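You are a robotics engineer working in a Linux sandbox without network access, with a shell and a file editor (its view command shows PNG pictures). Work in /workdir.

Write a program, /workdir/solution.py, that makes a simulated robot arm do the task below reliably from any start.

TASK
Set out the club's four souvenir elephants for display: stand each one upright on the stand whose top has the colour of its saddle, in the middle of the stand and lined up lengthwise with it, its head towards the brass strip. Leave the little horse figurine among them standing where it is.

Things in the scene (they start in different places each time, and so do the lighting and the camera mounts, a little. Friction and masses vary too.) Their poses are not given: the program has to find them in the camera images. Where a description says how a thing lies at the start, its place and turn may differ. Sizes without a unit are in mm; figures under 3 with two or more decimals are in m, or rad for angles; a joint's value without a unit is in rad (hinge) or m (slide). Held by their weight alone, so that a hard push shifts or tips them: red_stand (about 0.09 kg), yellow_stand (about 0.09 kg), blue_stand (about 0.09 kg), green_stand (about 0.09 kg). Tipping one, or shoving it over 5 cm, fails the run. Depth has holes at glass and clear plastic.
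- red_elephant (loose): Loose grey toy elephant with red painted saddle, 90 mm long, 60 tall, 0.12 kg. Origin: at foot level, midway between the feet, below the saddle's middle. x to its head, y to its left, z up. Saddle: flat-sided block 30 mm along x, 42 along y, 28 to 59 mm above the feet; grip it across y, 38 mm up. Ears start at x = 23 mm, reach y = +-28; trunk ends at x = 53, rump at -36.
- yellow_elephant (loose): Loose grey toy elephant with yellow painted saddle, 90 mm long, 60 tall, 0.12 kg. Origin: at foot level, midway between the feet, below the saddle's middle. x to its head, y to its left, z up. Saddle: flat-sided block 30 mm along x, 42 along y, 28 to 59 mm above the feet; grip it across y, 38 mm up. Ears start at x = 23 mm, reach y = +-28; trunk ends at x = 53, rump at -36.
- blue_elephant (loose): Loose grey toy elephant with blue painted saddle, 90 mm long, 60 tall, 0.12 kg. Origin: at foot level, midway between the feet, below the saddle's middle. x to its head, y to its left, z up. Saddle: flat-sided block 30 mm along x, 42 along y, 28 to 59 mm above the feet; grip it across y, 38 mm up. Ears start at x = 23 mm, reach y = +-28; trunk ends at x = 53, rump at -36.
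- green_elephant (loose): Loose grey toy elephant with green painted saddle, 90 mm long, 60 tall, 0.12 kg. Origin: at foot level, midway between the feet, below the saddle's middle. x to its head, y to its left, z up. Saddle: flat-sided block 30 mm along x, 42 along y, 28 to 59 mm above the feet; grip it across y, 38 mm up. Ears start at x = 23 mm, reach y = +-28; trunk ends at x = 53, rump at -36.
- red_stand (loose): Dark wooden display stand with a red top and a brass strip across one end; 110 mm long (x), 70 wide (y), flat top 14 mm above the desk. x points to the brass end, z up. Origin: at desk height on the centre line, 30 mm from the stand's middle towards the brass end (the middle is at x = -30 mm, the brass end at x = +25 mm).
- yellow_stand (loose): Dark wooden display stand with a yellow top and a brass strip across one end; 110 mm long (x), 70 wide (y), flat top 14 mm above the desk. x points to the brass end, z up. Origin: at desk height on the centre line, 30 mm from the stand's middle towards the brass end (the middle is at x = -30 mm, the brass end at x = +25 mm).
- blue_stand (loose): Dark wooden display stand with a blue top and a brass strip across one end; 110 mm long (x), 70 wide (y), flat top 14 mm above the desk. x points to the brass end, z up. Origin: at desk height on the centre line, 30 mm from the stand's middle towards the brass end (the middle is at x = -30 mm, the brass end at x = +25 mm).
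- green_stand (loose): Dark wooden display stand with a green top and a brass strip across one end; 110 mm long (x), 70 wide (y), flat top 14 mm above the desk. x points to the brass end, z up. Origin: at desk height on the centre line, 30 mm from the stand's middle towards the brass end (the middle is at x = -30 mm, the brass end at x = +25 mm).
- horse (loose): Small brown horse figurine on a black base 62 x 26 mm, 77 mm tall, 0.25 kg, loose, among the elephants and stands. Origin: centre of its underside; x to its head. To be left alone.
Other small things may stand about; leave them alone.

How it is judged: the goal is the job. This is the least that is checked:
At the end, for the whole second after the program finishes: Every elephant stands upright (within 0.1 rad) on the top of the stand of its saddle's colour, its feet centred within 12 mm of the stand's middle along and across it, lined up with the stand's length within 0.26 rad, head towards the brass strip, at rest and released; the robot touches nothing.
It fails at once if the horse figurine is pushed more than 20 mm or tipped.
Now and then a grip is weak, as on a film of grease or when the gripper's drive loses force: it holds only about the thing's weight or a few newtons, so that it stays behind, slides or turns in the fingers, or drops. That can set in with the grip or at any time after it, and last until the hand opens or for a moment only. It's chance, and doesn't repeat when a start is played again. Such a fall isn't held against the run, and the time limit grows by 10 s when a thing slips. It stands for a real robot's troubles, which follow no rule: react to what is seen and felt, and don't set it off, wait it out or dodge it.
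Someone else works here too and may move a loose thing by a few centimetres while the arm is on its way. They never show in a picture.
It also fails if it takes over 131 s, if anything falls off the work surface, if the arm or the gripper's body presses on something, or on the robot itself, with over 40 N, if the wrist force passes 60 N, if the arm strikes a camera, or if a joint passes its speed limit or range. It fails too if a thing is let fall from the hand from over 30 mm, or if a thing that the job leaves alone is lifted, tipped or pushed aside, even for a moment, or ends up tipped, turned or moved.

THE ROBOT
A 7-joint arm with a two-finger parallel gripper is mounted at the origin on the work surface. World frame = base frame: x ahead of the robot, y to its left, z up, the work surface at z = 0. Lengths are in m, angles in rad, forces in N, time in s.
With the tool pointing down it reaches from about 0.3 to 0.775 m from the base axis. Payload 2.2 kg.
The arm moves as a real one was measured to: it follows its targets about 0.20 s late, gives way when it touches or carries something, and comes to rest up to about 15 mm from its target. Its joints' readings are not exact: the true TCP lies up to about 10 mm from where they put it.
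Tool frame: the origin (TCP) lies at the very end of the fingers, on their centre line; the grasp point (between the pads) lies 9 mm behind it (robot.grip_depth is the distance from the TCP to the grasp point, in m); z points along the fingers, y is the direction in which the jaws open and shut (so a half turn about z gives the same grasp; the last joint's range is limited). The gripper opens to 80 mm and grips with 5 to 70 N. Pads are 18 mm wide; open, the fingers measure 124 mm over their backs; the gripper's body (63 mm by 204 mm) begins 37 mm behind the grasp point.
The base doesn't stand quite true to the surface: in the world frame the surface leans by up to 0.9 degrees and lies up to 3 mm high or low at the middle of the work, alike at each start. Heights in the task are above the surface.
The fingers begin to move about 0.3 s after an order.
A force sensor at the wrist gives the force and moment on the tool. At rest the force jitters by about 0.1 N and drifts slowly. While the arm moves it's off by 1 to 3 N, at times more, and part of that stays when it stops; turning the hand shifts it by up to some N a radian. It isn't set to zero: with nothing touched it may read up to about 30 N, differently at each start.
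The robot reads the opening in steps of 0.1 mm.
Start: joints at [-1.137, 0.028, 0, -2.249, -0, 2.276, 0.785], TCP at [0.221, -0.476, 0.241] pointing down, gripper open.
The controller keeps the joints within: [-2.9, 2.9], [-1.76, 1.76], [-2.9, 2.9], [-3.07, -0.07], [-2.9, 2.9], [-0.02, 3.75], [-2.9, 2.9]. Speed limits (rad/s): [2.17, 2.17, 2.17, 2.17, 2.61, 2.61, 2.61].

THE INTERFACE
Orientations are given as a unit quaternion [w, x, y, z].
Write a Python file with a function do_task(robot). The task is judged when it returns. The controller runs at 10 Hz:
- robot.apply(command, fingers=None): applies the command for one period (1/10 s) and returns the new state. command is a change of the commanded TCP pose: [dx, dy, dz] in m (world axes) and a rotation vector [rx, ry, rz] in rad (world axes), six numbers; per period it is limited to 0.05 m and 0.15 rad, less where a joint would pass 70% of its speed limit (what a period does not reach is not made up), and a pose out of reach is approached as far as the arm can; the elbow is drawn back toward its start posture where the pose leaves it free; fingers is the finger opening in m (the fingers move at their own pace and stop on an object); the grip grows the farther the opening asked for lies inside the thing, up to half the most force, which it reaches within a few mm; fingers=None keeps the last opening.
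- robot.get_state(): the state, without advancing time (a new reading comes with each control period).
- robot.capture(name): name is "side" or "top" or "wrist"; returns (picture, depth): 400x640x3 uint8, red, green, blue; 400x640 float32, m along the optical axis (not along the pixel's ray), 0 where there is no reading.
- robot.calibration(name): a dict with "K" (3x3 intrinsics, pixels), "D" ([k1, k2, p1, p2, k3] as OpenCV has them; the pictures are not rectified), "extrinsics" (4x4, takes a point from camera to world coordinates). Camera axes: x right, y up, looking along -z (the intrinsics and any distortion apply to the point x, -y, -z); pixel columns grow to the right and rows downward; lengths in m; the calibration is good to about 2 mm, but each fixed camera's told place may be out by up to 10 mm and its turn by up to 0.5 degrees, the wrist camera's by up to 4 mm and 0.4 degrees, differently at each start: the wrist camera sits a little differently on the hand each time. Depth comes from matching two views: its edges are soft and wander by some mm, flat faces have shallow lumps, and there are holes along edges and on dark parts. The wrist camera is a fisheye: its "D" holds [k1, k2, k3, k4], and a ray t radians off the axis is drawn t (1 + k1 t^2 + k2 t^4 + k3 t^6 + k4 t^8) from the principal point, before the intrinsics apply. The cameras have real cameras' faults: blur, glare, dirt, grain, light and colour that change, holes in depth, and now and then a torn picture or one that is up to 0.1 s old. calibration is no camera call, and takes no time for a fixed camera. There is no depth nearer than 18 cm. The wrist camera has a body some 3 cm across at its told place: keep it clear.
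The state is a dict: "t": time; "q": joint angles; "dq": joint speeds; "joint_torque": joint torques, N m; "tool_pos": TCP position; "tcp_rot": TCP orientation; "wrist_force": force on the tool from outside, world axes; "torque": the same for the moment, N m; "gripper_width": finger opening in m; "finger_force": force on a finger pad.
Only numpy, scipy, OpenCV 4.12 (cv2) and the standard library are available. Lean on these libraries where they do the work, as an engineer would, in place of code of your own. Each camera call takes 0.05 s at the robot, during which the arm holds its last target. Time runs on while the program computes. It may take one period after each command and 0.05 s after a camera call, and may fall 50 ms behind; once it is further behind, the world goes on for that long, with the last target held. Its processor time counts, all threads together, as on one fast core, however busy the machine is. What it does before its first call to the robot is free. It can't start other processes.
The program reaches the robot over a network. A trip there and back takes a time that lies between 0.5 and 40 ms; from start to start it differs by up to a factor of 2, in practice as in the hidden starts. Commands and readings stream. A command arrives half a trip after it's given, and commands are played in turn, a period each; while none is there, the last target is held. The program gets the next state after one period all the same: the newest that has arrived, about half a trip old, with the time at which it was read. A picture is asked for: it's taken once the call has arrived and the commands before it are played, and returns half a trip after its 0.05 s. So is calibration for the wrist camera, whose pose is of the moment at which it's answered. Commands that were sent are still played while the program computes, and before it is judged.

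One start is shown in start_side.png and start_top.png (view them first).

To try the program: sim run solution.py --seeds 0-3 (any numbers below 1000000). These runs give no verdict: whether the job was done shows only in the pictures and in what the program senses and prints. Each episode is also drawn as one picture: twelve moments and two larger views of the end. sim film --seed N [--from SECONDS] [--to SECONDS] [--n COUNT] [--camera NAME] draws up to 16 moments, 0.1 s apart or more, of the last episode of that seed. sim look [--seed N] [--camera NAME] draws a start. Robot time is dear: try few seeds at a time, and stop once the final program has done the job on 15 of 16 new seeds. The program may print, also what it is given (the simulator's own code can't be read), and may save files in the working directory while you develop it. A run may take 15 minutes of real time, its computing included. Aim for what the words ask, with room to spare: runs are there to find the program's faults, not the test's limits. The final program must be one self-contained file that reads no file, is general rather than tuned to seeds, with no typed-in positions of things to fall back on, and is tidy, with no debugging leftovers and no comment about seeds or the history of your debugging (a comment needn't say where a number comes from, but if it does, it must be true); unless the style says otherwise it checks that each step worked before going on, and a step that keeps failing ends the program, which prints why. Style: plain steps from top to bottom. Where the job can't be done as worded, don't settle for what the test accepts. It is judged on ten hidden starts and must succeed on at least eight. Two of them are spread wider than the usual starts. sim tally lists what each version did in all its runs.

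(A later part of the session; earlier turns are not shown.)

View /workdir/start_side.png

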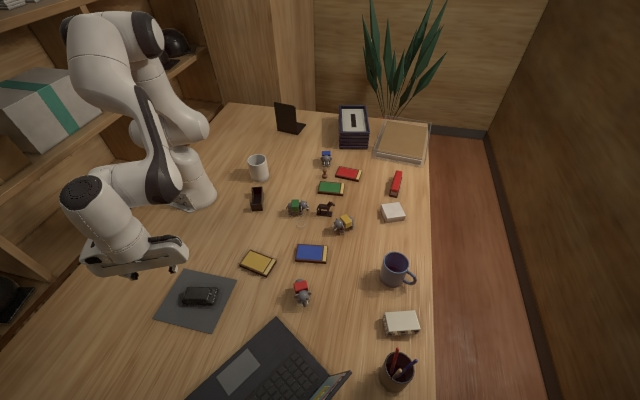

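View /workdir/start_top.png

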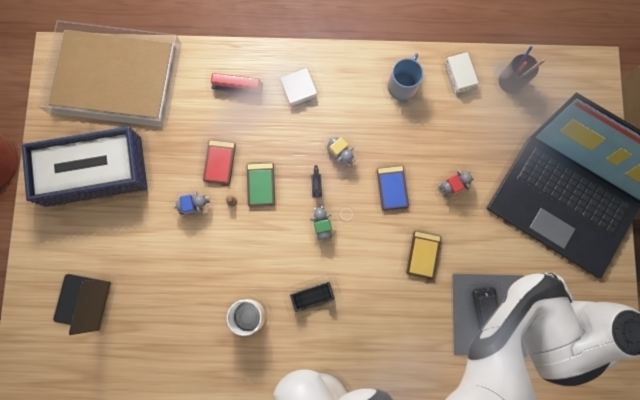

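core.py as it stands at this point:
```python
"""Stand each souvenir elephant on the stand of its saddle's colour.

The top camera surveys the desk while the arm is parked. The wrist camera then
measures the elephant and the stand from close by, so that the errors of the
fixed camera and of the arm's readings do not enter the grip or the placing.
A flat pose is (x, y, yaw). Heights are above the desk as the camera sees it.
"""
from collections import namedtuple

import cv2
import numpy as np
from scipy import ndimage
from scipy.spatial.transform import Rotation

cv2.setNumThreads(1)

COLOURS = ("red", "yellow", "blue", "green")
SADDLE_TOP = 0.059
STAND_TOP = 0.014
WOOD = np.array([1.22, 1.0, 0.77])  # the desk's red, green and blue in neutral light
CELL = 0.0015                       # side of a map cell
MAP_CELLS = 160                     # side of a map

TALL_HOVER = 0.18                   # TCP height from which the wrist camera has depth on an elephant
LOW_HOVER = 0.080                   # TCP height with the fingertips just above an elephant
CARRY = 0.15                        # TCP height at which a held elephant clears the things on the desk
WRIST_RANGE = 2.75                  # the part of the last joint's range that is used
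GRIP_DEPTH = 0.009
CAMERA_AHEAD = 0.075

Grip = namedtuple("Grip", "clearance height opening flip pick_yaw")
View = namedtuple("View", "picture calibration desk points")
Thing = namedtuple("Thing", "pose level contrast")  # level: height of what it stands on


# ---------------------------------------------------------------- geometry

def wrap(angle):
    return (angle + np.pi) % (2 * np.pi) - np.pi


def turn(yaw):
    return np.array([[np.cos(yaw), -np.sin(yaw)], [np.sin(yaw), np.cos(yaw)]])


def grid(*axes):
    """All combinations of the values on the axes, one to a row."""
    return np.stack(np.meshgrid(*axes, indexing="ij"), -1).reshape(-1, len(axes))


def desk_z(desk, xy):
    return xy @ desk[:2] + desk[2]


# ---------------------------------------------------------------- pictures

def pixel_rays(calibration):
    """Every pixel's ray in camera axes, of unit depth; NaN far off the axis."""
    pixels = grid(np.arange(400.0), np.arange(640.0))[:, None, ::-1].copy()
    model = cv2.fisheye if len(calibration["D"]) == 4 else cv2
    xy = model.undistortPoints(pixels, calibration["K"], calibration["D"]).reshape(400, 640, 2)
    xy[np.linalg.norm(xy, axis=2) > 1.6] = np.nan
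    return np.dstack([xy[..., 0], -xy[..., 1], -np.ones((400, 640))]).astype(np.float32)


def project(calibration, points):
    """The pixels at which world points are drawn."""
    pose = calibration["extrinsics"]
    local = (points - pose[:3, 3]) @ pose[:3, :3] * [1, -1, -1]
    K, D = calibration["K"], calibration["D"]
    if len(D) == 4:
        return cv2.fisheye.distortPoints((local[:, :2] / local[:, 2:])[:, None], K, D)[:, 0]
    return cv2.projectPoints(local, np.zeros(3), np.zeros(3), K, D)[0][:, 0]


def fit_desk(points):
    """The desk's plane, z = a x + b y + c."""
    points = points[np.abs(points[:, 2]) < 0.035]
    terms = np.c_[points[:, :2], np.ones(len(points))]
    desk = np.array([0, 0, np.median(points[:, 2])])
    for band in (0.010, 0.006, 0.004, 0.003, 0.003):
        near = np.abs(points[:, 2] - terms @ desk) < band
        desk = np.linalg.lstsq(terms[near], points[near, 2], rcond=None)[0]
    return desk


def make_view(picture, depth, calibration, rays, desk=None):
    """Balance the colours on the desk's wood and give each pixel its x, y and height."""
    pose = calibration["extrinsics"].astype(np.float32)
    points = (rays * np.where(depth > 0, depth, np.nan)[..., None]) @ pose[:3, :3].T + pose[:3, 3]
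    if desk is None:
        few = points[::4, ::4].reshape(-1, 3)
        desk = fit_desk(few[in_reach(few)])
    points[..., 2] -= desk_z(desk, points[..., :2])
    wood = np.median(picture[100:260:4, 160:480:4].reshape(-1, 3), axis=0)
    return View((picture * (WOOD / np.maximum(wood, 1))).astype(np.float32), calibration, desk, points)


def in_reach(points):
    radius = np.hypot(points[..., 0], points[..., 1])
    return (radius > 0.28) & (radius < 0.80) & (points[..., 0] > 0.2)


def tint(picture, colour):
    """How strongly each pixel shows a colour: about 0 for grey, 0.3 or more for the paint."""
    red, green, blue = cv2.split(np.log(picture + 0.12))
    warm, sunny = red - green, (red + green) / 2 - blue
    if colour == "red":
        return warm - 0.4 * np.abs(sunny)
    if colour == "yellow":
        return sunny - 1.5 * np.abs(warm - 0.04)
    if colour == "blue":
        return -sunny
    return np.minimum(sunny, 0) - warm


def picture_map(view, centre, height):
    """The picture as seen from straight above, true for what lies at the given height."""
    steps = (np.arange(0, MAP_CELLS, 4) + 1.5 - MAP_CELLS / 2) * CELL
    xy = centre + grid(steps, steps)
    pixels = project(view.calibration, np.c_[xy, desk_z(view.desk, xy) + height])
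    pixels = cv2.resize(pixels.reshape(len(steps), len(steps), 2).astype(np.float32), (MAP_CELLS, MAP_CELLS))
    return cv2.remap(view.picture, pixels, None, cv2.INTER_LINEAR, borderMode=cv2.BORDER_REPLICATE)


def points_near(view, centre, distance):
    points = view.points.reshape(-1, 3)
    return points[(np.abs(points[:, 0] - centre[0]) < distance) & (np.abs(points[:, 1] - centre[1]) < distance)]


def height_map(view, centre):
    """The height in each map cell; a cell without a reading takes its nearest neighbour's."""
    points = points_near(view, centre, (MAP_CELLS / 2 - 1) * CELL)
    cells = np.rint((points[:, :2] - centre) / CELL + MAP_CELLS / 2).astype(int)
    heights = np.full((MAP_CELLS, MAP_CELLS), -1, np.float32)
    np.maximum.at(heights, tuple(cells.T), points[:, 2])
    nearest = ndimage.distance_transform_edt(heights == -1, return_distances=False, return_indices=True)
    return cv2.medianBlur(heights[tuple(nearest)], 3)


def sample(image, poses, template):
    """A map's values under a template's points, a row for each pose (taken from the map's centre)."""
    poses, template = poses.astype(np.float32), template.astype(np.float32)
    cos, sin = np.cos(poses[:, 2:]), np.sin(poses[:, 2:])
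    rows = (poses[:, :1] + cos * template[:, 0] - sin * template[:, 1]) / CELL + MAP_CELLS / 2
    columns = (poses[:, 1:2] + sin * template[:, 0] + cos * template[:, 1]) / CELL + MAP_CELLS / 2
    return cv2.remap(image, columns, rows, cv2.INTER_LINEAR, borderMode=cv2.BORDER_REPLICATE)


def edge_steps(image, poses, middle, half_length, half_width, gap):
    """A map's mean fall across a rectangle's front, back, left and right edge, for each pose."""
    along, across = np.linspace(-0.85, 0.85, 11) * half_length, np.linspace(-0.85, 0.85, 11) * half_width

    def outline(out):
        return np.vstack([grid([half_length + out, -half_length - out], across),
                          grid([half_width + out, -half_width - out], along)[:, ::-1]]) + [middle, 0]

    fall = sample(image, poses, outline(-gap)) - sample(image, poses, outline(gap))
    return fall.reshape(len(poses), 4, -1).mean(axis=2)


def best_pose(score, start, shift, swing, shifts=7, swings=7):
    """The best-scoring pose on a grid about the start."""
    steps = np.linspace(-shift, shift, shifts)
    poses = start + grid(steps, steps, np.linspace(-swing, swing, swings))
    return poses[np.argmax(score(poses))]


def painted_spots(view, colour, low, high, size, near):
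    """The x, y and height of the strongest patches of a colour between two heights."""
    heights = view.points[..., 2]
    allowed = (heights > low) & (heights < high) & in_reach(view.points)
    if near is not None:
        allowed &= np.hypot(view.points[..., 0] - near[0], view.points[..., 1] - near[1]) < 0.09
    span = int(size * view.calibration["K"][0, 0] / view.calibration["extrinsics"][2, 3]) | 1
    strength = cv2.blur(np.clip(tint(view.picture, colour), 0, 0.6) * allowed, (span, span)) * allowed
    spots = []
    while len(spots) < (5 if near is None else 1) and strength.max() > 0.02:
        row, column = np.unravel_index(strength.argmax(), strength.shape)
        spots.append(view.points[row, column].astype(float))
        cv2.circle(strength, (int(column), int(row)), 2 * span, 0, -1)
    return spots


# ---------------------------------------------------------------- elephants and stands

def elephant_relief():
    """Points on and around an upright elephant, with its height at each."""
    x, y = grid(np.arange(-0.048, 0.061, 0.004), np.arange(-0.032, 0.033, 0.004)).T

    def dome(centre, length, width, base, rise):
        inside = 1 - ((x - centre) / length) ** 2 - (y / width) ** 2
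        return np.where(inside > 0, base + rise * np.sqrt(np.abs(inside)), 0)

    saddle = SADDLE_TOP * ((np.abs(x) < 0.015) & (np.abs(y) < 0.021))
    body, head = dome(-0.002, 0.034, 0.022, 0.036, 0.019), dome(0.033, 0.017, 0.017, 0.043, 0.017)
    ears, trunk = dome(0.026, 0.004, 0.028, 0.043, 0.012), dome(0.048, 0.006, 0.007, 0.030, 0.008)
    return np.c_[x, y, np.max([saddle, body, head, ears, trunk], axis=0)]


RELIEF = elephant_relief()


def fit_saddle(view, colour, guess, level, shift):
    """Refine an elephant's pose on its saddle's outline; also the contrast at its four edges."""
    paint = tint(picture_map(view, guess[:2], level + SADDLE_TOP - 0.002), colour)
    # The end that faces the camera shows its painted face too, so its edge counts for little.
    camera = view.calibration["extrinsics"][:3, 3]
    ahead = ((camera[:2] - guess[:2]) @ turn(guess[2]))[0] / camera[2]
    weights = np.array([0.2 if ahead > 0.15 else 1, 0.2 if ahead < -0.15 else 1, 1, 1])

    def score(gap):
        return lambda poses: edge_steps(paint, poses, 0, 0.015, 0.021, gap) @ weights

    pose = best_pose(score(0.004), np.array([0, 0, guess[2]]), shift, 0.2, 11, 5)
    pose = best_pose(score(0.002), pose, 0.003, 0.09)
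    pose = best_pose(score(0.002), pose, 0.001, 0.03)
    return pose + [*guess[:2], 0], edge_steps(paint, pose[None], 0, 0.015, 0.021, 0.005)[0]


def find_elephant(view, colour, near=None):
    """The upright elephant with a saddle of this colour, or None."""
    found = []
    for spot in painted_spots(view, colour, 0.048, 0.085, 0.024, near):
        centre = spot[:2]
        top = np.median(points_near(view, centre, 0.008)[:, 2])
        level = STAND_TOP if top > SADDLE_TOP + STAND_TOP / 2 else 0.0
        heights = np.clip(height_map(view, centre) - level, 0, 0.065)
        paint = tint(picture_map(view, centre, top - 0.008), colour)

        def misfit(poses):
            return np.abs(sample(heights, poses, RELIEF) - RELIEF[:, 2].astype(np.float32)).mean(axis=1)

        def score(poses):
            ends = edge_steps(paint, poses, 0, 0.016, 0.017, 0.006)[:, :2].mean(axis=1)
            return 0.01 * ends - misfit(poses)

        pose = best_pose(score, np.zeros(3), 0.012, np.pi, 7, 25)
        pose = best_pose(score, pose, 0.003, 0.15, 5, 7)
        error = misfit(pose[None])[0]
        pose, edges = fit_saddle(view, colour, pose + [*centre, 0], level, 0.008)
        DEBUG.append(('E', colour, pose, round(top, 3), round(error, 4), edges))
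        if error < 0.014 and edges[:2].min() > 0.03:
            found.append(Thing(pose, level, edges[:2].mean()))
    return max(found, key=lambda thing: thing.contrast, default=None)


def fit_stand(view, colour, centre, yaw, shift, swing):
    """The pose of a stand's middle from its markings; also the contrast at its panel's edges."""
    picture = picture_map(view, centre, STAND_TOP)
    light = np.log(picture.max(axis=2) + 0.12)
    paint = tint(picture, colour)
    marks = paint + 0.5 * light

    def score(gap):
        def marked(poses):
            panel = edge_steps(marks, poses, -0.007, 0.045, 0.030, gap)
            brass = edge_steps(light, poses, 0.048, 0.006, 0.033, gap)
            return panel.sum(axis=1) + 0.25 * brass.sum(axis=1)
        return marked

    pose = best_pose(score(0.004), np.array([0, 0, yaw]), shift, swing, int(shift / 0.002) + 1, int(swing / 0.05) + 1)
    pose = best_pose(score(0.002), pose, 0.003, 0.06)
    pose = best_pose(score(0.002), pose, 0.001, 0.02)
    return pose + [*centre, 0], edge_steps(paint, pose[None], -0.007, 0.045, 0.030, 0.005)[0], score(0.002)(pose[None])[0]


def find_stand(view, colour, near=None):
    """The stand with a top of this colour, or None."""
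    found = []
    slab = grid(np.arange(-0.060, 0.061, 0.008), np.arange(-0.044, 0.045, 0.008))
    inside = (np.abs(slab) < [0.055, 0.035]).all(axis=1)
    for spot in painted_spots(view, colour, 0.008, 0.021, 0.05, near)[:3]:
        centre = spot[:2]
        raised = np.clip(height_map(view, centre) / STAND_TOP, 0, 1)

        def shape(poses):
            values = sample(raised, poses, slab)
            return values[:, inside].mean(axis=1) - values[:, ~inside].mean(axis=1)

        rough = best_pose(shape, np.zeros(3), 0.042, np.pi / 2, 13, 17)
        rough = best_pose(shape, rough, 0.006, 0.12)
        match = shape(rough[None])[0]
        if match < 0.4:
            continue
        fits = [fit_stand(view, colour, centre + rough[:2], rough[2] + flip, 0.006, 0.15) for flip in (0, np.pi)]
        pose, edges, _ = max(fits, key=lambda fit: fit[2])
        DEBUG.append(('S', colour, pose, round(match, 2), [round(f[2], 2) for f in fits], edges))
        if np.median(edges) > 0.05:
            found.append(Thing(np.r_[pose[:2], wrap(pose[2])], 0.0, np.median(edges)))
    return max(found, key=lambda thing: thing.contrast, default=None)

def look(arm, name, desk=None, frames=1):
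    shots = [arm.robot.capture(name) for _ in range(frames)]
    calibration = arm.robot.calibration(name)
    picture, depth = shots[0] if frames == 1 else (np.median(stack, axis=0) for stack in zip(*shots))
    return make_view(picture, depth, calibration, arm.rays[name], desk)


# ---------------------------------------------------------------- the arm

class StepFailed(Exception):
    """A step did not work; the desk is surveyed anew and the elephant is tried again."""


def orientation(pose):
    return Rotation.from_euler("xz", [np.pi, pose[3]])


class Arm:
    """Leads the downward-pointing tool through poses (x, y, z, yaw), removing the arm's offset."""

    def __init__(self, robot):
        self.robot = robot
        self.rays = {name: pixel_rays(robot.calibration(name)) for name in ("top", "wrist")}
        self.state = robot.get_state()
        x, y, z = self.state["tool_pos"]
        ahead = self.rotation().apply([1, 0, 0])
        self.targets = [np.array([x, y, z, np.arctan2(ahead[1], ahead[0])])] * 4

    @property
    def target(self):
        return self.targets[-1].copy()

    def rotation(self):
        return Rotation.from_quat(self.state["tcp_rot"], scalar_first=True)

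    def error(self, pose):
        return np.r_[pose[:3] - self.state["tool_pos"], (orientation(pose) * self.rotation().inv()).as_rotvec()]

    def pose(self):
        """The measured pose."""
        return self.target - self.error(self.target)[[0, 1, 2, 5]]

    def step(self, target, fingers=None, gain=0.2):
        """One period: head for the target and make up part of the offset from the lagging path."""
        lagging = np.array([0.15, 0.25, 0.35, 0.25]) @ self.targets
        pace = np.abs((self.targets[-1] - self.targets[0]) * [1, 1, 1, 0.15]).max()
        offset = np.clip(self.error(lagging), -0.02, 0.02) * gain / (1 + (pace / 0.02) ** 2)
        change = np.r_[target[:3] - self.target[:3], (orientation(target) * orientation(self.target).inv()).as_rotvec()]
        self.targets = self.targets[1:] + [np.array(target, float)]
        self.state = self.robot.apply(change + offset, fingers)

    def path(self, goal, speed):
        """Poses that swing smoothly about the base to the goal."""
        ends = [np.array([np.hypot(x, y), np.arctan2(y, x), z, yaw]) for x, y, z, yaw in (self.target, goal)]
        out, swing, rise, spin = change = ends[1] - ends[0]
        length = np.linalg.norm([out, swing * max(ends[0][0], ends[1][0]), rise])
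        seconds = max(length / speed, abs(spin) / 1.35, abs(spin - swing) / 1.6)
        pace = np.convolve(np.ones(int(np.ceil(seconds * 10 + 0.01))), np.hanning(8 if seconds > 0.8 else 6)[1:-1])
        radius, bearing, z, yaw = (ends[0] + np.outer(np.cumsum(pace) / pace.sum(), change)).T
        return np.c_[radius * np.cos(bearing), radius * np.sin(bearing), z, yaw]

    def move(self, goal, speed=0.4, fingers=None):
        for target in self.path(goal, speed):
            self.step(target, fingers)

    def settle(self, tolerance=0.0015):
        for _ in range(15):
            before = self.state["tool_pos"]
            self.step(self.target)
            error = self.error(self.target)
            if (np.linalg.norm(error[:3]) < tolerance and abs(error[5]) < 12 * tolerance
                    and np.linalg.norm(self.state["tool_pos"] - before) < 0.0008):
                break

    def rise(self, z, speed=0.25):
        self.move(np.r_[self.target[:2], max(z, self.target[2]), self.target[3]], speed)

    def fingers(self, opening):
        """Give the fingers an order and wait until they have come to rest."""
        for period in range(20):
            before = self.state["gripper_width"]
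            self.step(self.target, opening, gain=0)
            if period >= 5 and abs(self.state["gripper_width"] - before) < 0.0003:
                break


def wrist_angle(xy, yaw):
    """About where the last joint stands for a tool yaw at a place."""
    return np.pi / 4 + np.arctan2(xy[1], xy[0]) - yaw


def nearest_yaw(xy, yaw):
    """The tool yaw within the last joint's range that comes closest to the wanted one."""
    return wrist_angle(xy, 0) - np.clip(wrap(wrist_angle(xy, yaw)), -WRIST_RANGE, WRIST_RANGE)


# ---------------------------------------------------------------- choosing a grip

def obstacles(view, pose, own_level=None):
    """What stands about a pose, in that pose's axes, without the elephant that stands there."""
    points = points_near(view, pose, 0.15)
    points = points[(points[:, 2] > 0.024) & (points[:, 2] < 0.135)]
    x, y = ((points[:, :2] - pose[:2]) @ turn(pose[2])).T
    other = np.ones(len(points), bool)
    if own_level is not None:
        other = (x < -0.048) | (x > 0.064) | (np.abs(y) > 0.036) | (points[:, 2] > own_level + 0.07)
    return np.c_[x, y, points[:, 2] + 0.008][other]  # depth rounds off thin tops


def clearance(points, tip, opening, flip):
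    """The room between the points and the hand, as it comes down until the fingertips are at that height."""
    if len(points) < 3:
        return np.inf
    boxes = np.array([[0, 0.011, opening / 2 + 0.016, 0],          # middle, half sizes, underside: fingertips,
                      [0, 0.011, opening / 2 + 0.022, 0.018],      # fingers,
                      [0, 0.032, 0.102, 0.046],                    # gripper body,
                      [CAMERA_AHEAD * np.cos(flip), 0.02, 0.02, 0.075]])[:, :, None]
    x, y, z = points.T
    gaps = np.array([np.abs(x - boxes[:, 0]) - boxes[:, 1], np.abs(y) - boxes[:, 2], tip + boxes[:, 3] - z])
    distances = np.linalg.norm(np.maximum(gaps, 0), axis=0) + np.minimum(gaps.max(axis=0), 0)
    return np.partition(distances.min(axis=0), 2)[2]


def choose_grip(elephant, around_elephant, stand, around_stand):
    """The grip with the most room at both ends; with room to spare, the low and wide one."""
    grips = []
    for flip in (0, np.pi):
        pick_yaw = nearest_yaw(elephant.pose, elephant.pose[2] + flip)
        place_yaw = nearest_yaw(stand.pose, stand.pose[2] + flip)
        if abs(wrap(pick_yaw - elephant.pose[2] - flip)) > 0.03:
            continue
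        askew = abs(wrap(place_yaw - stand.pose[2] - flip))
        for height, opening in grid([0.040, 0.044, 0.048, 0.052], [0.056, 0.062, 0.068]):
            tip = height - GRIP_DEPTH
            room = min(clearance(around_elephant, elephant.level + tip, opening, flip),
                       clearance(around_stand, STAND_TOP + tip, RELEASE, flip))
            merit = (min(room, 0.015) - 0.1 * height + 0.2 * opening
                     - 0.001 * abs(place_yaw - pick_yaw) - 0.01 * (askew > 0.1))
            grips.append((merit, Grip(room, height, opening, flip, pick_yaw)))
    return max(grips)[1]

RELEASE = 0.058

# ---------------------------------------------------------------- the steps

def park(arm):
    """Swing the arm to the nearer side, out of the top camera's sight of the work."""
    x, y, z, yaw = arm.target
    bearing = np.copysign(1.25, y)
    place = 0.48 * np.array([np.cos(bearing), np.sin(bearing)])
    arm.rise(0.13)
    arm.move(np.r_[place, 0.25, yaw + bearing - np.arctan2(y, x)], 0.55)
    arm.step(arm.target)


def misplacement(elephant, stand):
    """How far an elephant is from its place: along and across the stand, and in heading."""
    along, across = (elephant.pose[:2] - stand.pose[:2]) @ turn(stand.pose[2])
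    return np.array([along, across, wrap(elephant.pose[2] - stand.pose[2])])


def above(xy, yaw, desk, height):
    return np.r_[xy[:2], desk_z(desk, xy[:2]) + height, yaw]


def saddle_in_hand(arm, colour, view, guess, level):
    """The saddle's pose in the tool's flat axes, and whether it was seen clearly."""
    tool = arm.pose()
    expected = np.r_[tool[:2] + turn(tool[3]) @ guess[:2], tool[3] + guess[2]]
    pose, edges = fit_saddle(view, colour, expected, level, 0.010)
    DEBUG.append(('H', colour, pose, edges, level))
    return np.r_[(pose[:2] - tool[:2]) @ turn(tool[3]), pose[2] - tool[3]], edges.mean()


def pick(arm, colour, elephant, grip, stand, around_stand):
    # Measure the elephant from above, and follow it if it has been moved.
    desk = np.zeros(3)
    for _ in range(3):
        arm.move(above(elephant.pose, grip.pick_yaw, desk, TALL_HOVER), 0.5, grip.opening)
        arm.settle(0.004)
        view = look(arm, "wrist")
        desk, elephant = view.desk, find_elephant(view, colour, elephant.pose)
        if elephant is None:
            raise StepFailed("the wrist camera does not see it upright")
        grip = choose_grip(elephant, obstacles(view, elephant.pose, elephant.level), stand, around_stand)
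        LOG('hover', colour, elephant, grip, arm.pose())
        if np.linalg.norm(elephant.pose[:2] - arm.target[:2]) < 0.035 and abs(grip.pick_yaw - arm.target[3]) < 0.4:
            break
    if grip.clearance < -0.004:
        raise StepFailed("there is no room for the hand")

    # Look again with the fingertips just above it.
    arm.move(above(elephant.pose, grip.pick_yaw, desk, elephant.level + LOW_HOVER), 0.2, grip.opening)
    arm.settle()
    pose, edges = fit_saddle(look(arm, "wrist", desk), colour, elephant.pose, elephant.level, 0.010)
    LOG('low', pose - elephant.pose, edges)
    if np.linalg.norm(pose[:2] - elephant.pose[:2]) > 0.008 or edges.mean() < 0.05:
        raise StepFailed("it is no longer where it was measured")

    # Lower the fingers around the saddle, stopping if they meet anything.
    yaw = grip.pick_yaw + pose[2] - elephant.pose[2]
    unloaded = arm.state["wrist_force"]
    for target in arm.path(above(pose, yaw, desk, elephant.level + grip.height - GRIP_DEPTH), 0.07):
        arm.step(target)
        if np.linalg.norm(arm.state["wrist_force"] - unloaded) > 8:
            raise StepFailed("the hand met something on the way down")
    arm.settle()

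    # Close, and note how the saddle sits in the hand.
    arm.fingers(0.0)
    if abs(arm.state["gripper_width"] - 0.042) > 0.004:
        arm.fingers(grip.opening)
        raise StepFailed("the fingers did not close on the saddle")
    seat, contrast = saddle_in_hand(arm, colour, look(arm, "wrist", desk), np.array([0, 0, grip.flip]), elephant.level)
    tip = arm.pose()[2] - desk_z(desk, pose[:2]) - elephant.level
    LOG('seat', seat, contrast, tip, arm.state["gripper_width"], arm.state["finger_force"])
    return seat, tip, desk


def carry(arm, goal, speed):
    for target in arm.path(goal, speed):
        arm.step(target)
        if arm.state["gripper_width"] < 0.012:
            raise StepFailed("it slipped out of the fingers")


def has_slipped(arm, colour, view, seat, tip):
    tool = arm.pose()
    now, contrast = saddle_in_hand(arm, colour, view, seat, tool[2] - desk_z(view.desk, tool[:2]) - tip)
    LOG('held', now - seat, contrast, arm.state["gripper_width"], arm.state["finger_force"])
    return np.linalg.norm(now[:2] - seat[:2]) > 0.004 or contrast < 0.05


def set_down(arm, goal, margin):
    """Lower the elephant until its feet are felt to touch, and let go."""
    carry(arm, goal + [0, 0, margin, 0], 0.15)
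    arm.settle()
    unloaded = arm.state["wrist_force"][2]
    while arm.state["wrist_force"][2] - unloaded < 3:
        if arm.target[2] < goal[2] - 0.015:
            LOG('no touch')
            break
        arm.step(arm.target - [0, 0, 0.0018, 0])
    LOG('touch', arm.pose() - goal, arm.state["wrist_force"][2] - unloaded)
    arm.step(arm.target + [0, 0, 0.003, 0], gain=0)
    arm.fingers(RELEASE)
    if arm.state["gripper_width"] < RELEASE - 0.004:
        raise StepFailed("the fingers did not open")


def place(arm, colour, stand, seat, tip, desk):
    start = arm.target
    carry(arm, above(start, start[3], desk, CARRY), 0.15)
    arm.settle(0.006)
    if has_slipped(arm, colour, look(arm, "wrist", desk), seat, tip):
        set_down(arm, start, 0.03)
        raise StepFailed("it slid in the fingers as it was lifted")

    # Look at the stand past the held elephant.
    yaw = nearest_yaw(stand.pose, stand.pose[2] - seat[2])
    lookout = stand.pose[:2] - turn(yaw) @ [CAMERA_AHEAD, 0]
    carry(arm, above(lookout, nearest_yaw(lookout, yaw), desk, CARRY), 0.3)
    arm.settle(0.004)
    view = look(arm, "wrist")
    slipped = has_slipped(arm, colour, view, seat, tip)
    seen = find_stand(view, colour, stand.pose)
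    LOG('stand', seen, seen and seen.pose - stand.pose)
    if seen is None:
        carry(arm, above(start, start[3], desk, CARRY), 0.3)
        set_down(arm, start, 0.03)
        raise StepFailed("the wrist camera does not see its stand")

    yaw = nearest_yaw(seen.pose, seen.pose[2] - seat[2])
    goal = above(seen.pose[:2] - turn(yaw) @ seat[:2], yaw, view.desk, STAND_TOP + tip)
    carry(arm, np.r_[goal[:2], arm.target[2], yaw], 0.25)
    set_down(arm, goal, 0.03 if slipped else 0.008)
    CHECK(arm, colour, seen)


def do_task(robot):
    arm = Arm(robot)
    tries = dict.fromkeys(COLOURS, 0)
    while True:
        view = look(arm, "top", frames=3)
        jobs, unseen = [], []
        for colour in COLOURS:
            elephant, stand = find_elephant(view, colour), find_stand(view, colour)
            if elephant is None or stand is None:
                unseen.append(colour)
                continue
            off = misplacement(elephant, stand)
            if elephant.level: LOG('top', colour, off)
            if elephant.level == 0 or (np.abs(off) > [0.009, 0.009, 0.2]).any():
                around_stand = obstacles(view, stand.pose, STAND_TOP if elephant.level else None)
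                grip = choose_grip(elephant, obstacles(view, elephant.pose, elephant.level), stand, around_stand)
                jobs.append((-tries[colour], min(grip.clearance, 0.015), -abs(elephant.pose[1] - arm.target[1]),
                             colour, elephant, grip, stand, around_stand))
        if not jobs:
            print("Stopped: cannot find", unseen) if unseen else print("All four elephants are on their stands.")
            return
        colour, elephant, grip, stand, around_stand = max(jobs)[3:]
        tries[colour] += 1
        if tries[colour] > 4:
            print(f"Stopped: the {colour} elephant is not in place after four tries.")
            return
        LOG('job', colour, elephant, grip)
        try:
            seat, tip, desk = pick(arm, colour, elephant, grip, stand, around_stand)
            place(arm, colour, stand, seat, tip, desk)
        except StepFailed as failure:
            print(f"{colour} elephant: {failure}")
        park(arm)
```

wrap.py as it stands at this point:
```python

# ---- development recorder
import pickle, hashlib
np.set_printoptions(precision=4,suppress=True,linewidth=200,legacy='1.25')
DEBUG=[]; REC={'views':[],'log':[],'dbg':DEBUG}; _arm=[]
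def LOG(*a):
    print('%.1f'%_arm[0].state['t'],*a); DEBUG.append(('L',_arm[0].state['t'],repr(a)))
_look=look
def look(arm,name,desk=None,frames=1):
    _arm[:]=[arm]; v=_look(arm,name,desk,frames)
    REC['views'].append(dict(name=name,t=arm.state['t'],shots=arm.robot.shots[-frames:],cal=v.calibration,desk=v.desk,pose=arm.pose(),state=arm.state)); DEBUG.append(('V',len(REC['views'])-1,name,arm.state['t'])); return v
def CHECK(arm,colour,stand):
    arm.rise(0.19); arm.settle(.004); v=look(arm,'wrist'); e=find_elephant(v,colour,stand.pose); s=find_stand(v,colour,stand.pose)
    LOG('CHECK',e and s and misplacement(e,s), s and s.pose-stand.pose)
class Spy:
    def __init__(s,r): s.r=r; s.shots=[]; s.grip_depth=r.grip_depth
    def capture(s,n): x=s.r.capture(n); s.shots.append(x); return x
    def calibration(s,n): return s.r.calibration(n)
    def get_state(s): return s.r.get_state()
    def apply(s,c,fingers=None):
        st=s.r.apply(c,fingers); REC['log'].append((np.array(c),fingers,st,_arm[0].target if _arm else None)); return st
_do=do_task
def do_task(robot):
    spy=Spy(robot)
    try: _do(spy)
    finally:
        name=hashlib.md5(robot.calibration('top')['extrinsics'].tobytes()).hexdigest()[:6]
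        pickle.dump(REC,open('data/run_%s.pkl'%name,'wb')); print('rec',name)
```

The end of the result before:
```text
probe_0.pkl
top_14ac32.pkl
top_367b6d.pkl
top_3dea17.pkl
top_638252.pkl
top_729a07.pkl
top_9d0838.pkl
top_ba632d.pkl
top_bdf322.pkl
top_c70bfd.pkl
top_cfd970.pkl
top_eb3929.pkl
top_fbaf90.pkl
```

```bash
cd /workdir; python3 - <<'E'
s=open('core.py').read()
a=s.index("def pick(arm"); b=s.index("    if grip.clearance < -0.004:")
s=s[:a]+'''def inspect(arm, colour, elephant, yaw, opening):
    """Measure the elephant from above with the wrist camera, following it if it has been moved."""
    for _ in range(3):
        arm.rise(0.13)
        arm.move(np.r_[elephant.pose[:2], TALL_HOVER + elephant.level, yaw], 0.5, opening)
        arm.settle(0.006)
        view = look(arm, "wrist")
        elephant = find_elephant(view, colour, elephant.pose)
        if elephant is None:
            raise StepFailed("the wrist camera does not see it upright")
        if np.linalg.norm(elephant.pose[:2] - arm.target[:2]) < 0.045:
            break
    return view, elephant


def pick(arm, colour, elephant, grip, desk):
'''+s[b:]
s=s.replace("return seat, tip, desk","return seat, tip")
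s=s.replace("    CHECK(arm, colour, seen)\n","    return Thing(np.r_[seen.pose[:2], yaw + seat[2]], STAND_TOP, 0)\n")
s=s[:s.index("def do_task")]+'''def in_place(elephant, stand, distance, angle):
    if elephant.level: LOG('off', misplacement(elephant, stand))
    return elephant.level > 0 and (np.abs(misplacement(elephant, stand)) < [distance, distance, angle]).all()


def set_out(arm, colour, elephant, grip, stand, around_stand):
    """Move one elephant until the wrist camera sees it standing in its place."""
    yaw = grip.pick_yaw
    for _ in range(3):
        view, elephant = inspect(arm, colour, elephant, yaw, grip.opening)
        beneath = find_stand(view, colour, elephant.pose) if elephant.level else None
        if beneath and in_place(elephant, beneath, 0.007, 0.14):
            return
        grip = choose_grip(elephant, obstacles(view, elephant.pose, elephant), stand, around_stand, arm.target[3])
        LOG('hover', colour, elephant, grip, arm.pose())
        if abs(grip.pick_yaw - yaw) > 0.5:
            yaw = grip.pick_yaw
            continue
        seat, tip = pick(arm, colour, elephant, grip, view.desk)
        elephant = place(arm, colour, stand, seat, tip, view.desk)
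        yaw = arm.target[3]
    raise StepFailed("it is not yet in its place")


def do_task(robot):
    arm = Arm(robot)
    confirmed = set()
    for _ in range(6):
        view = look(arm, "top", frames=3)
        jobs, unseen = [], []
        for colour in COLOURS:
            elephant, stand = find_elephant(view, colour), find_stand(view, colour)
            if elephant is None or stand is None:
                unseen.append(colour)
            elif colour not in confirmed or not in_place(elephant, stand, 0.014, 0.4):
                around_stand = obstacles(view, stand.pose, elephant)
                grip = choose_grip(elephant, obstacles(view, elephant.pose, elephant), stand, around_stand, 0)
                jobs.append((colour, elephant, grip, stand, around_stand))
        if not jobs:
            print("Stopped: cannot find", unseen) if unseen else print("All four elephants are on their stands.")
            return
        for job in sorted(jobs, key=lambda job: -job[2].clearance):
            LOG('job', *job[:3])
            confirmed.discard(job[0])
            try:
                set_out(arm, *job)
                confirmed.add(job[0])
            except StepFailed as failure:
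                print(f"{job[0]} elephant: {failure}")
                break
        park(arm)
'''
a=s.index("def obstacles("); b=s.index("def clearance(")
s=s[:a]+'''def obstacles(view, pose, elephant):
    """What stands about a pose, in that pose's axes, apart from the elephant."""
    points = points_near(view, pose, 0.15)
    points = points[(points[:, 2] > 0.024) & (points[:, 2] < 0.135)]
    x, y = ((points[:, :2] - elephant.pose[:2]) @ turn(elephant.pose[2])).T
    points = points[(x < -0.048) | (x > 0.064) | (np.abs(y) > 0.036) | (points[:, 2] > elephant.level + 0.07)]
    return np.c_[(points[:, :2] - pose[:2]) @ turn(pose[2]), points[:, 2] + 0.008]  # depth rounds off thin tops


'''+s[b:]
s=s.replace("stand, around_stand):\n    \"\"\"The grip","stand, around_stand, yaw):\n    \"\"\"The grip").replace("0.001 * abs(place_yaw - pick_yaw)","0.001 * (abs(pick_yaw - yaw) + abs(place_yaw - pick_yaw))")
open('core.py','w').write(s)
w=open('wrap.py').read()
w=w.replace("        st=s.r.apply(c,fingers);","        if _arm and _arm[0].state['t']>127: raise RuntimeError('dev time cap')\n        st=s.r.apply(c,fingers);")
open('wrap.py','w').write(w)
E
cat core.py wrap.py > dev.py; sim run dev.py --seeds 8-9
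```

```text
seed 8: stopped at 127.07 s: the program stopped with an error, or used up its computing time (127.07 s, 1.88 s of it while the program computed)
  peaks (forces smoothed over 0.04 s; joint_speed as a share of its limit): {'wrist_N': 8.75, 'joint_speed': 0.48}; upsets: ['red_elephant was moved 16 mm at 2.7 s']
  printed:
    Traceback (most recent call last):
      File "/workdir/dev.py", line 648, in do_task
        try: _do(spy)
             ~~~^^^^^
      File "/workdir/dev.py", line 617, in do_task
        set_out(arm, *job)
        ~~~~~~~^^^^^^^^^^^
      File "/workdir/dev.py", line 581, in set_out
        view, elephant = inspect(arm, colour, elephant, yaw, grip.opening)
                         ~~~~~~~^^^^^^^^^^^^^^^^^^^^^^^^^^^^^^^^^^^^^^^^^^
      File "/workdir/dev.py", line 469, in inspect
        arm.move(np.r_[elephant.pose[:2], TALL_HOVER + elephant.level, yaw], 0.5, opening)
        ~~~~~~~~^^^^^^^^^^^^^^^^^^^^^^^^^^^^^^^^^^^^^^^^^^^^^^^^^^^^^^^^^^^^^^^^^^^^^^^^^^
      File "/workdir/dev.py", line 356, in move
        self.step(target, fingers)
        ~~~~~~~~~^^^^^^^^^^^^^^^^^
      File "/workdir/dev.py", line 342, in step
        self.state = self.robot.apply(change + offset, fingers)
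                     ~~~~~~~~~~~~~~~~^^^^^^^^^^^^^^^^^^^^^^^^^^
      File "/workdir/dev.py", line 643, in apply
        if _arm and _arm[0].state['t']>127: raise RuntimeError('dev time cap')
                                            ^^^^^^^^^^^^^^^^^^^^^^^^^^^^^^^^^^
    RuntimeError: dev time cap
    
    During handling of the above exception, another exception occurred:
    
    Traceback (most recent call last):
      File "/workdir/dev.py", line 651, in do_task
        pickle.dump(REC,open('data/run_%s.pkl'%name,'wb')); print('rec',name)
        ~~~~~~~~~~~^^^^^^^^^^^^^^^^^^^^^^^^^^^^^^^^^^^^^^^
    OSError: [Errno 27] File too large
    0.1 job blue Thing(pose=array([0.4332, 0.0539, 3.0998]), level=0.0, contrast=0.7116113) Grip(clearance=0.025347652710407984, height=0.04, opening=0.068, flip=3.141592653589793, pick_yaw=-0.041799387799150156)
    4.2 hover blue Thing(pose=array([ 0.4446,  0.0594, -3.2416]), level=0.0, contrast=0.5237011) Grip(clearance=0.018152760289565684, height=0.04, opening=0.068, flip=3.141592653589793, pick_yaw=-0.10000000000000031) [ 0.4328  0.0528  0.1806 -0.0371]
    6.7 low [0.0007 0.0017 0.01  ] [0.4243 0.5183 0.781  0.8944]
    10.2 seat [0.002  0.0002 3.0916] 0.460957 0.029172195872976234 0.041902 34.90794539451599
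    12.3 held [-0.0001  0.0007  0.05  ] 0.45224375 0.041902 34.89884555339813
    16.3 held [0.001  0.0007 0.06  ] 0.49448353 0.041902 34.89871859550476
    16.3 stand Thing(pose=array([ 0.4209,  0.183 , -0.04  ]), level=0.0, contrast=0.87801766) [0.0128 0.0078 0.02  ]
    19.6 touch [ 0.0005  0.      0.0033 -0.    ] 3.014033945839234
    22.8 off [ 0.0101 -0.0024  0.01  ]
    22.8 hover blue Thing(pose=array([ 0.4316,  0.1807, -0.03  ]), level=0.014, contrast=0.5106769) Grip(clearance=0.03014767505505644, height=0.04, opening=0.068, flip=3.141592653589793, pick_yaw=3.1115926535897933) [0.4205 0.1832 0.1938 3.1482]
    24.8 low [-0.003   0.0007  0.    ] [0.5046 0.5466 0.8363 0.851 ]
    28.3 seat [0.004  0.0008 3.1716] 0.47787875 0.02952328111074886 0.041902 34.83420431613922
    30.5 held [0.001  0.0007 0.    ] 0.5086133 0.041902 34.83155071735382
    32.1 held [ 0.     -0.0003  0.01  ] 0.48549923 0.041902 34.832215905189514
    32.1 stand Thing(pose=array([ 0.4204,  0.1835, -0.0467]), level=0.0, contrast=0.8770946) [0.0123 0.0083 0.0133]
    35.5 touch [ 0.0006  0.0004  0.0012 -0.0019] 5.236894023510313
    38.7 off [ 0.0034 -0.0013 -0.0233]
    38.7 job green Thing(pose=array([ 0.6153, -0.0577,  2.3062]), level=0.0, contrast=0.67436045) Grip(clearance=0.022038973321032867, height=0.04, opening=0.068, flip=3.141592653589793, pick_yaw=-0.835398163397448)
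    43.6 hover green Thing(pose=array([ 0.6284, -0.0539,  2.3162]), level=0.0, contrast=0.59852874) Grip(clearance=0.019307755579350157, height=0.04, opening=0.068, flip=3.141592653589793, pick_yaw=-0.8253981633974486) [ 0.6166 -0.0553  0.1795 -0.8496]
    46.0 low [ 0.      0.0007 -0.01  ] [0.5283 0.468  0.6648 0.6684]
    49.5 seat [0.0011 0.0008 3.1516] 0.4049707 0.03001837473776363 0.041902 34.85754311084747
    52.1 held [-0.0007 -0.0003 -0.03  ] 0.42313987 0.041902 34.85102355480194
    56.3 held [0.001  0.0001 0.04  ] 0.5378567 0.041902 34.85194802284241
    56.3 stand Thing(pose=array([ 0.6367,  0.0538, -0.1297]), level=0.0, contrast=0.71965593) [0.0141 0.0046 0.0133]
    60.2 touch [0.0006 0.0001 0.0025 0.0003] 3.9902274536821505
    63.4 off [ 0.0046 -0.0021 -0.0154]
    63.4 job red Thing(pose=array([ 0.4984, -0.0768, -3.0498]), level=0.0, contrast=0.57455266) Grip(clearance=-0.004956473146030219, height=0.052, opening=0.068, flip=3.141592653589793, pick_yaw=0.09179938779914965)
    67.0 hover red Thing(pose=array([ 0.5189, -0.0602, -3.0316]), level=0.0, contrast=0.5847908) Grip(clearance=-0.004956473146030219, height=0.052, opening=0.062, flip=3.141592653589793, pick_yaw=0.10999999999999976) [ 0.4951 -0.0775  0.1801  0.0942]
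    red elephant: there is no room for the hand
    69.2 off [0.0073 0.0017 0.    ]
    69.2 off [ 0.0104  0.0026 -0.017 ]
    69.2 job yellow Thing(pose=array([ 0.6237, -0.1635, -0.9972]), level=0.0, contrast=0.40240163) Grip(clearance=0.06217388801901419, height=0.04, opening=0.068, flip=0, pick_yaw=-0.9971975511965978)
    73.2 hover yellow Thing(pose=array([ 0.6296, -0.1599, -0.9672]), level=0.0, contrast=0.66748124) Grip(clearance=0.021715285138819006, height=0.04, opening=0.068, flip=0, pick_yaw=-0.9671975511965978) [ 0.624  -0.1657  0.18   -1.0101]
    75.6 low [-0.0003  0.0013 -0.02  ] [0.5338 0.4983 0.4742 0.4388]
    79.2 seat [0.0025 0.0008 0.01  ] 0.4376838 0.030161395510286834 0.041756 34.91548418998718
    81.7 held [-0.0012 -0.     -0.06  ] 0.51047695 0.041756 34.91021811962128
    85.0 held [-0.      0.0003  0.03  ] 0.4498837 0.041756 34.91037368774414
    85.0 stand Thing(pose=array([ 0.386 , -0.2036, -0.1   ]), level=0.0, contrast=0.48362303) [0.0083 0.001  0.023 ]
    89.4 touch [-0.0026  0.0017 -0.0007  0.0018] 6.241245186633051
    92.4 off [-0.0073 -0.0021 -0.0188]
    92.4 hover yellow Thing(pose=array([ 0.3787, -0.2057, -0.1218]), level=0.014, contrast=0.52219504) Grip(clearance=0.025115433486465423, height=0.04, opening=0.068, flip=0, pick_yaw=-0.12179938779914934) [ 0.3861 -0.2035  0.1977 -0.1169]
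    94.5 low [0.0017 0.0027 0.02  ] [0.5144 0.5033 0.481  0.3947]
    98.0 seat [0.0016 0.0012 0.03  ] 0.43197826 0.029867879178975813 0.041756 34.995794892311096
    100.0 held [0. 0. 0.] 0.43788305 0.041756 34.995236992836
    101.8 held [ 0.0001 -0.0003 -0.03  ] 0.42254788 0.041756 34.995081424713135
    101.8 stand Thing(pose=array([ 0.3865, -0.2041, -0.1   ]), level=0.0, contrast=0.4934129) [0.0088 0.0005 0.023 ]
    106.2 touch [-0.0017  0.0022 -0.0008 -0.0052] 3.8661342838992105
    108.8 off [-0.0074 -0.0025 -0.0188]
    108.8 hover yellow Thing(pose=array([ 0.3778, -0.2067, -0.1218]), level=0.014, contrast=0.531175) Grip(clearance=0.020113982528425667, height=0.04, opening=0.068, flip=0, pick_yaw=-0.12179938779914978) [ 0.387  -0.2063  0.1987 -0.1363]
    110.9 low [0.0027 0.0033 0.    ] [0.5062 0.5072 0.4867 0.387 ]
    114.4 seat [0.0009 0.0011 0.01  ] 0.4299737 0.03038659344155649 0.041756 34.93754982948303
    116.4 held [-0.0003 -0.      0.    ] 0.42675248 0.041756 34.93649482727051
    118.0 held [ 0.     -0.0003  0.    ] 0.4504864 0.041756 34.93593692779541
    118.0 stand Thing(pose=array([ 0.3867, -0.2039, -0.0963]), level=0.0, contrast=0.4957403) [0.009  0.0007 0.0267]
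    122.5 touch [-0.0019  0.0015 -0.0009 -0.0015] 3.0230518311792594
    yellow elephant: it is not yet in its place
    125.3 off [ 0.0075  0.0014 -0.0033]
    125.3 off [0.01   0.0037 0.0379]
    125.3 job yellow Thing(pose=array([ 0.3727, -0.2093, -0.1718]), level=0.014, contrast=0.6381959) Grip(clearance=0.06415180799956138, height=0.04, opening=0.068, flip=0, pick_yaw=-0.17179938779914972)
seed 9: stopped at 127.02 s: the program stopped with an error, or used up its computing time (127.02 s, 1.91 s of it while the program computed)
  peaks (forces smoothed over 0.04 s; joint_speed as a share of its limit): {'wrist_N': 9.93, 'joint_speed': 0.51}; upsets: ['red_elephant was moved 22 mm at 24.2 s']
  printed:
    Traceback (most recent call last):
      File "/workdir/dev.py", line 648, in do_task
        try: _do(spy)
             ~~~^^^^^
      File "/workdir/dev.py", line 617, in do_task
        set_out(arm, *job)
        ~~~~~~~^^^^^^^^^^^
      File "/workdir/dev.py", line 581, in set_out
        view, elephant = inspect(arm, colour, elephant, yaw, grip.opening)
                         ~~~~~~~^^^^^^^^^^^^^^^^^^^^^^^^^^^^^^^^^^^^^^^^^^
      File "/workdir/dev.py", line 469, in inspect
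        arm.move(np.r_[elephant.pose[:2], TALL_HOVER + elephant.level, yaw], 0.5, opening)
        ~~~~~~~~^^^^^^^^^^^^^^^^^^^^^^^^^^^^^^^^^^^^^^^^^^^^^^^^^^^^^^^^^^^^^^^^^^^^^^^^^^
      File "/workdir/dev.py", line 356, in move
        self.step(target, fingers)
        ~~~~~~~~~^^^^^^^^^^^^^^^^^
      File "/workdir/dev.py", line 342, in step
        self.state = self.robot.apply(change + offset, fingers)
                     ~~~~~~~~~~~~~~~~^^^^^^^^^^^^^^^^^^^^^^^^^^
      File "/workdir/dev.py", line 643, in apply
        if _arm and _arm[0].state['t']>127: raise RuntimeError('dev time cap')
                                            ^^^^^^^^^^^^^^^^^^^^^^^^^^^^^^^^^^
    RuntimeError: dev time cap
    
    During handling of the above exception, another exception occurred:
    
    Traceback (most recent call last):
      File "/workdir/dev.py", line 651, in do_task
        pickle.dump(REC,open('data/run_%s.pkl'%name,'wb')); print('rec',name)
        ~~~~~~~~~~~^^^^^^^^^^^^^^^^^^^^^^^^^^^^^^^^^^^^^^^
    OSError: [Errno 27] File too large
    0.1 job yellow Thing(pose=array([ 0.4528, -0.3021,  1.6308]), level=0.0, contrast=0.20060216) Grip(clearance=0.0648658665316431, height=0.04, opening=0.068, flip=0, pick_yaw=1.6307963267948966)
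    4.7 hover yellow Thing(pose=array([ 0.4573, -0.3105,  1.6208]), level=0.0, contrast=0.43938392) Grip(clearance=0.02220237510347786, height=0.04, opening=0.068, flip=0, pick_yaw=1.6207963267948968) [ 0.4529 -0.302   0.1799  1.6358]
    7.1 low [0.     0.0027 0.    ] [0.3912 0.3688 0.2425 0.3359]
    10.0 seat [ 0.0036 -0.0015  0.02  ] 0.38418823 0.03071046880833783 0.041756 34.905962347984314
    12.4 held [-0.0006  0.0004 -0.02  ] 0.43063933 0.041756 34.90253806114197
    15.1 held [-0.0021 -0.0002 -0.02  ] 0.20259133 0.041756 34.90180850028992
    15.1 stand Thing(pose=array([ 0.6354, -0.2882,  0.2563]), level=0.0, contrast=0.38431567) [ 0.0029 -0.0119  0.0133]
    19.3 touch [-0.0025  0.0007  0.0006  0.0003] 3.348613939155502
    21.7 off [-0.0048  0.0022 -0.0246]
    21.7 job red Thing(pose=array([0.3493, 0.3605, 0.8654]), level=0.0, contrast=0.15285863) Grip(clearance=0.04093397185401934, height=0.04, opening=0.068, flip=0, pick_yaw=0.8653981633974477)
    25.2 hover red Thing(pose=array([0.3294, 0.3501, 0.8454]), level=0.0, contrast=0.46266776) Grip(clearance=0.023239899707392344, height=0.04, opening=0.068, flip=0, pick_yaw=0.8453981633974481) [0.3522 0.3585 0.1784 0.863 ]
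    27.5 low [-0.0013  0.0007  0.01  ] [0.4431 0.3435 0.4056 0.4018]
    31.0 seat [ 0.0024 -0.0023 -0.09  ] 0.19939804 0.029579875285108765 0.041756 34.99902784824371
    33.0 held [-0.0005  0.      0.08  ] 0.22615191 0.041756 34.997406005859375
    36.0 held [-0.0004  0.0011  0.15  ] 0.250828 0.041756 34.997329115867615
    36.0 stand Thing(pose=array([0.6474, 0.0691, 0.1297]), level=0.0, contrast=0.459893) [ 0.0047 -0.0054  0.0067]
    40.3 touch [-0.0044 -0.0003 -0.0007  0.0001] 7.6100455054732
    42.7 off [-0.0098  0.0019  0.0721]
    42.7 hover red Thing(pose=array([0.6363, 0.0671, 0.2018]), level=0.014, contrast=0.4944679) Grip(clearance=0.0071162324200356245, height=0.04, opening=0.068, flip=0, pick_yaw=0.20179938779914897) [0.648  0.0697 0.1995 0.2212]
    45.1 low [-0.0007  0.0003  0.02  ] [0.3362 0.5403 0.4168 0.4589]
    48.1 seat [ 0.0006 -0.0018  0.05  ] 0.24402499 0.030297678656762916 0.041902 26.22363656759262
    red elephant: it slipped out of the fingers
    51.5 off [-0.0013 -0.005   0.0154]
    51.5 job red Thing(pose=array([0.6378, 0.0621, 0.1118]), level=0.014, contrast=0.28195482) Grip(clearance=0.017884069666512212, height=0.052, opening=0.068, flip=0, pick_yaw=0.11179938779914911)
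    55.7 off [-0.01   -0.      0.0788]
    55.7 hover red Thing(pose=array([0.6375, 0.0657, 0.2018]), level=0.014, contrast=0.48508525) Grip(clearance=0.017884069666512212, height=0.052, opening=0.068, flip=0, pick_yaw=0.20179938779914908) [0.6384 0.0647 0.1937 0.1088]
    58.1 low [-0.002  -0.0003  0.06  ] [0.3233 0.5556 0.4207 0.4549]
    61.5 seat [-0.0012 -0.0018  0.    ] 0.38309667 0.04195486790482293 0.041902 34.711668491363525
    63.2 held [-0.0001 -0.0003 -0.03  ] 0.46388733 0.041902 34.706536531448364
    65.2 held [-0.    0.   -0.01] 0.4471923 0.041902 34.70640242099762
    65.2 stand Thing(pose=array([0.6474, 0.0692, 0.1297]), level=0.0, contrast=0.4583469) [ 0.0048 -0.0055  0.    ]
    69.4 touch [-0.0021 -0.     -0.0018 -0.0045] 7.7574495889908075
    71.7 off [ 0.0011  0.002  -0.0097]
    71.7 job green Thing(pose=array([0.5254, 0.0982, 0.7254]), level=0.0, contrast=0.24917057) Grip(clearance=0.016171323231441097, height=0.048, opening=0.068, flip=0, pick_yaw=0.7253981633974478)
    74.1 hover green Thing(pose=array([0.527 , 0.0924, 0.7454]), level=0.0, contrast=0.480967) Grip(clearance=0.01745760912144881, height=0.04, opening=0.068, flip=0, pick_yaw=0.7453981633974479) [0.5243 0.096  0.1802 0.7304]
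    76.5 low [-0.0023  0.0017  0.01  ] [0.4349 0.4694 0.5581 0.5802]
    80.1 seat [ 0.0033 -0.0013  0.04  ] 0.33167905 0.028606864298681856 0.041756 34.93806838989258
    82.1 held [-0.0005 -0.     -0.02  ] 0.3325712 0.041756 34.93663966655731
    85.1 held [ 0.001  -0.0007 -0.02  ] 0.28768408 0.041756 34.93667006492615
    85.1 stand Thing(pose=array([ 0.4284, -0.0622,  0.0667]), level=0.0, contrast=0.636245) [ 0.0032 -0.009   0.02  ]
    89.5 touch [-0.0032  0.0005 -0.0013  0.0002] 6.063005041838065
    92.1 off [-0.0072  0.0017  0.0233]
    92.1 hover green Thing(pose=array([ 0.42  , -0.0632,  0.09  ]), level=0.014, contrast=0.4984278) Grip(clearance=0.004269171604930719, height=0.04, opening=0.068, flip=0, pick_yaw=0.0900000000000003) [ 0.4298 -0.061   0.1976  0.0266]
    94.2 low [ 0.0007 -0.0003 -0.07  ] [0.3428 0.6594 0.5856 0.638 ]
    97.7 seat [ 0.0003 -0.0017  0.03  ] 0.33180848 0.030323134818668683 0.041756 34.99643325805664
    99.7 held [ 0.0003 -0.0003 -0.01  ] 0.35575348 0.041756 34.9959272146225
    101.4 held [-0.     -0.0007 -0.01  ] 0.33677766 0.041756 34.997981786727905
    101.4 stand Thing(pose=array([ 0.4283, -0.0626,  0.0667]), level=0.0, contrast=0.63729703) [ 0.0031 -0.0094  0.02  ]
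    105.8 touch [-0.0034  0.0009 -0.0024  0.0028] 3.33794428647667
    108.3 off [-0.0087  0.0024  0.0033]
    108.3 hover green Thing(pose=array([ 0.4188, -0.0623,  0.07  ]), level=0.014, contrast=0.50403917) Grip(clearance=0.024420024110820785, height=0.04, opening=0.068, flip=0, pick_yaw=0.06999999999999984) [ 0.4299 -0.0617  0.1984  0.0401]
    110.4 low [ 0.0007 -0.0007 -0.04  ] [0.3325 0.6531 0.6011 0.6388]
    113.9 seat [ 0.0006 -0.0017  0.04  ] 0.3069433 0.03026470132618122 0.041756 34.99561071395874
    115.9 held [-0.     -0.0003 -0.03  ] 0.33726007 0.041756 34.994922280311584
    117.5 held [0.     0.0003 0.    ] 0.33300623 0.041756 34.994813203811646
    117.5 stand Thing(pose=array([ 0.4285, -0.0624,  0.0667]), level=0.0, contrast=0.63834786) [ 0.0034 -0.0092  0.02  ]
    122.0 touch [-0.0031  0.001  -0.0017  0.0048] 3.829696167702563
    green elephant: it is not yet in its place
    125.1 off [ 0.0036  0.0082 -0.0497]
    125.1 off [-0.0015 -0.0043  0.0288]
    125.1 job green Thing(pose=array([ 0.4212, -0.0594,  0.1   ]), level=0.014, contrast=0.27361122) Grip(clearance=0.06396259680180194, height=0.04, opening=0.068, flip=0, pick_yaw=0.09999999999999998)
seed 8 drawn, picture: /workdir/pics/film_16_8.png
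seed 9 drawn, picture: /workdir/pics/film_16_9.png
2 run
```

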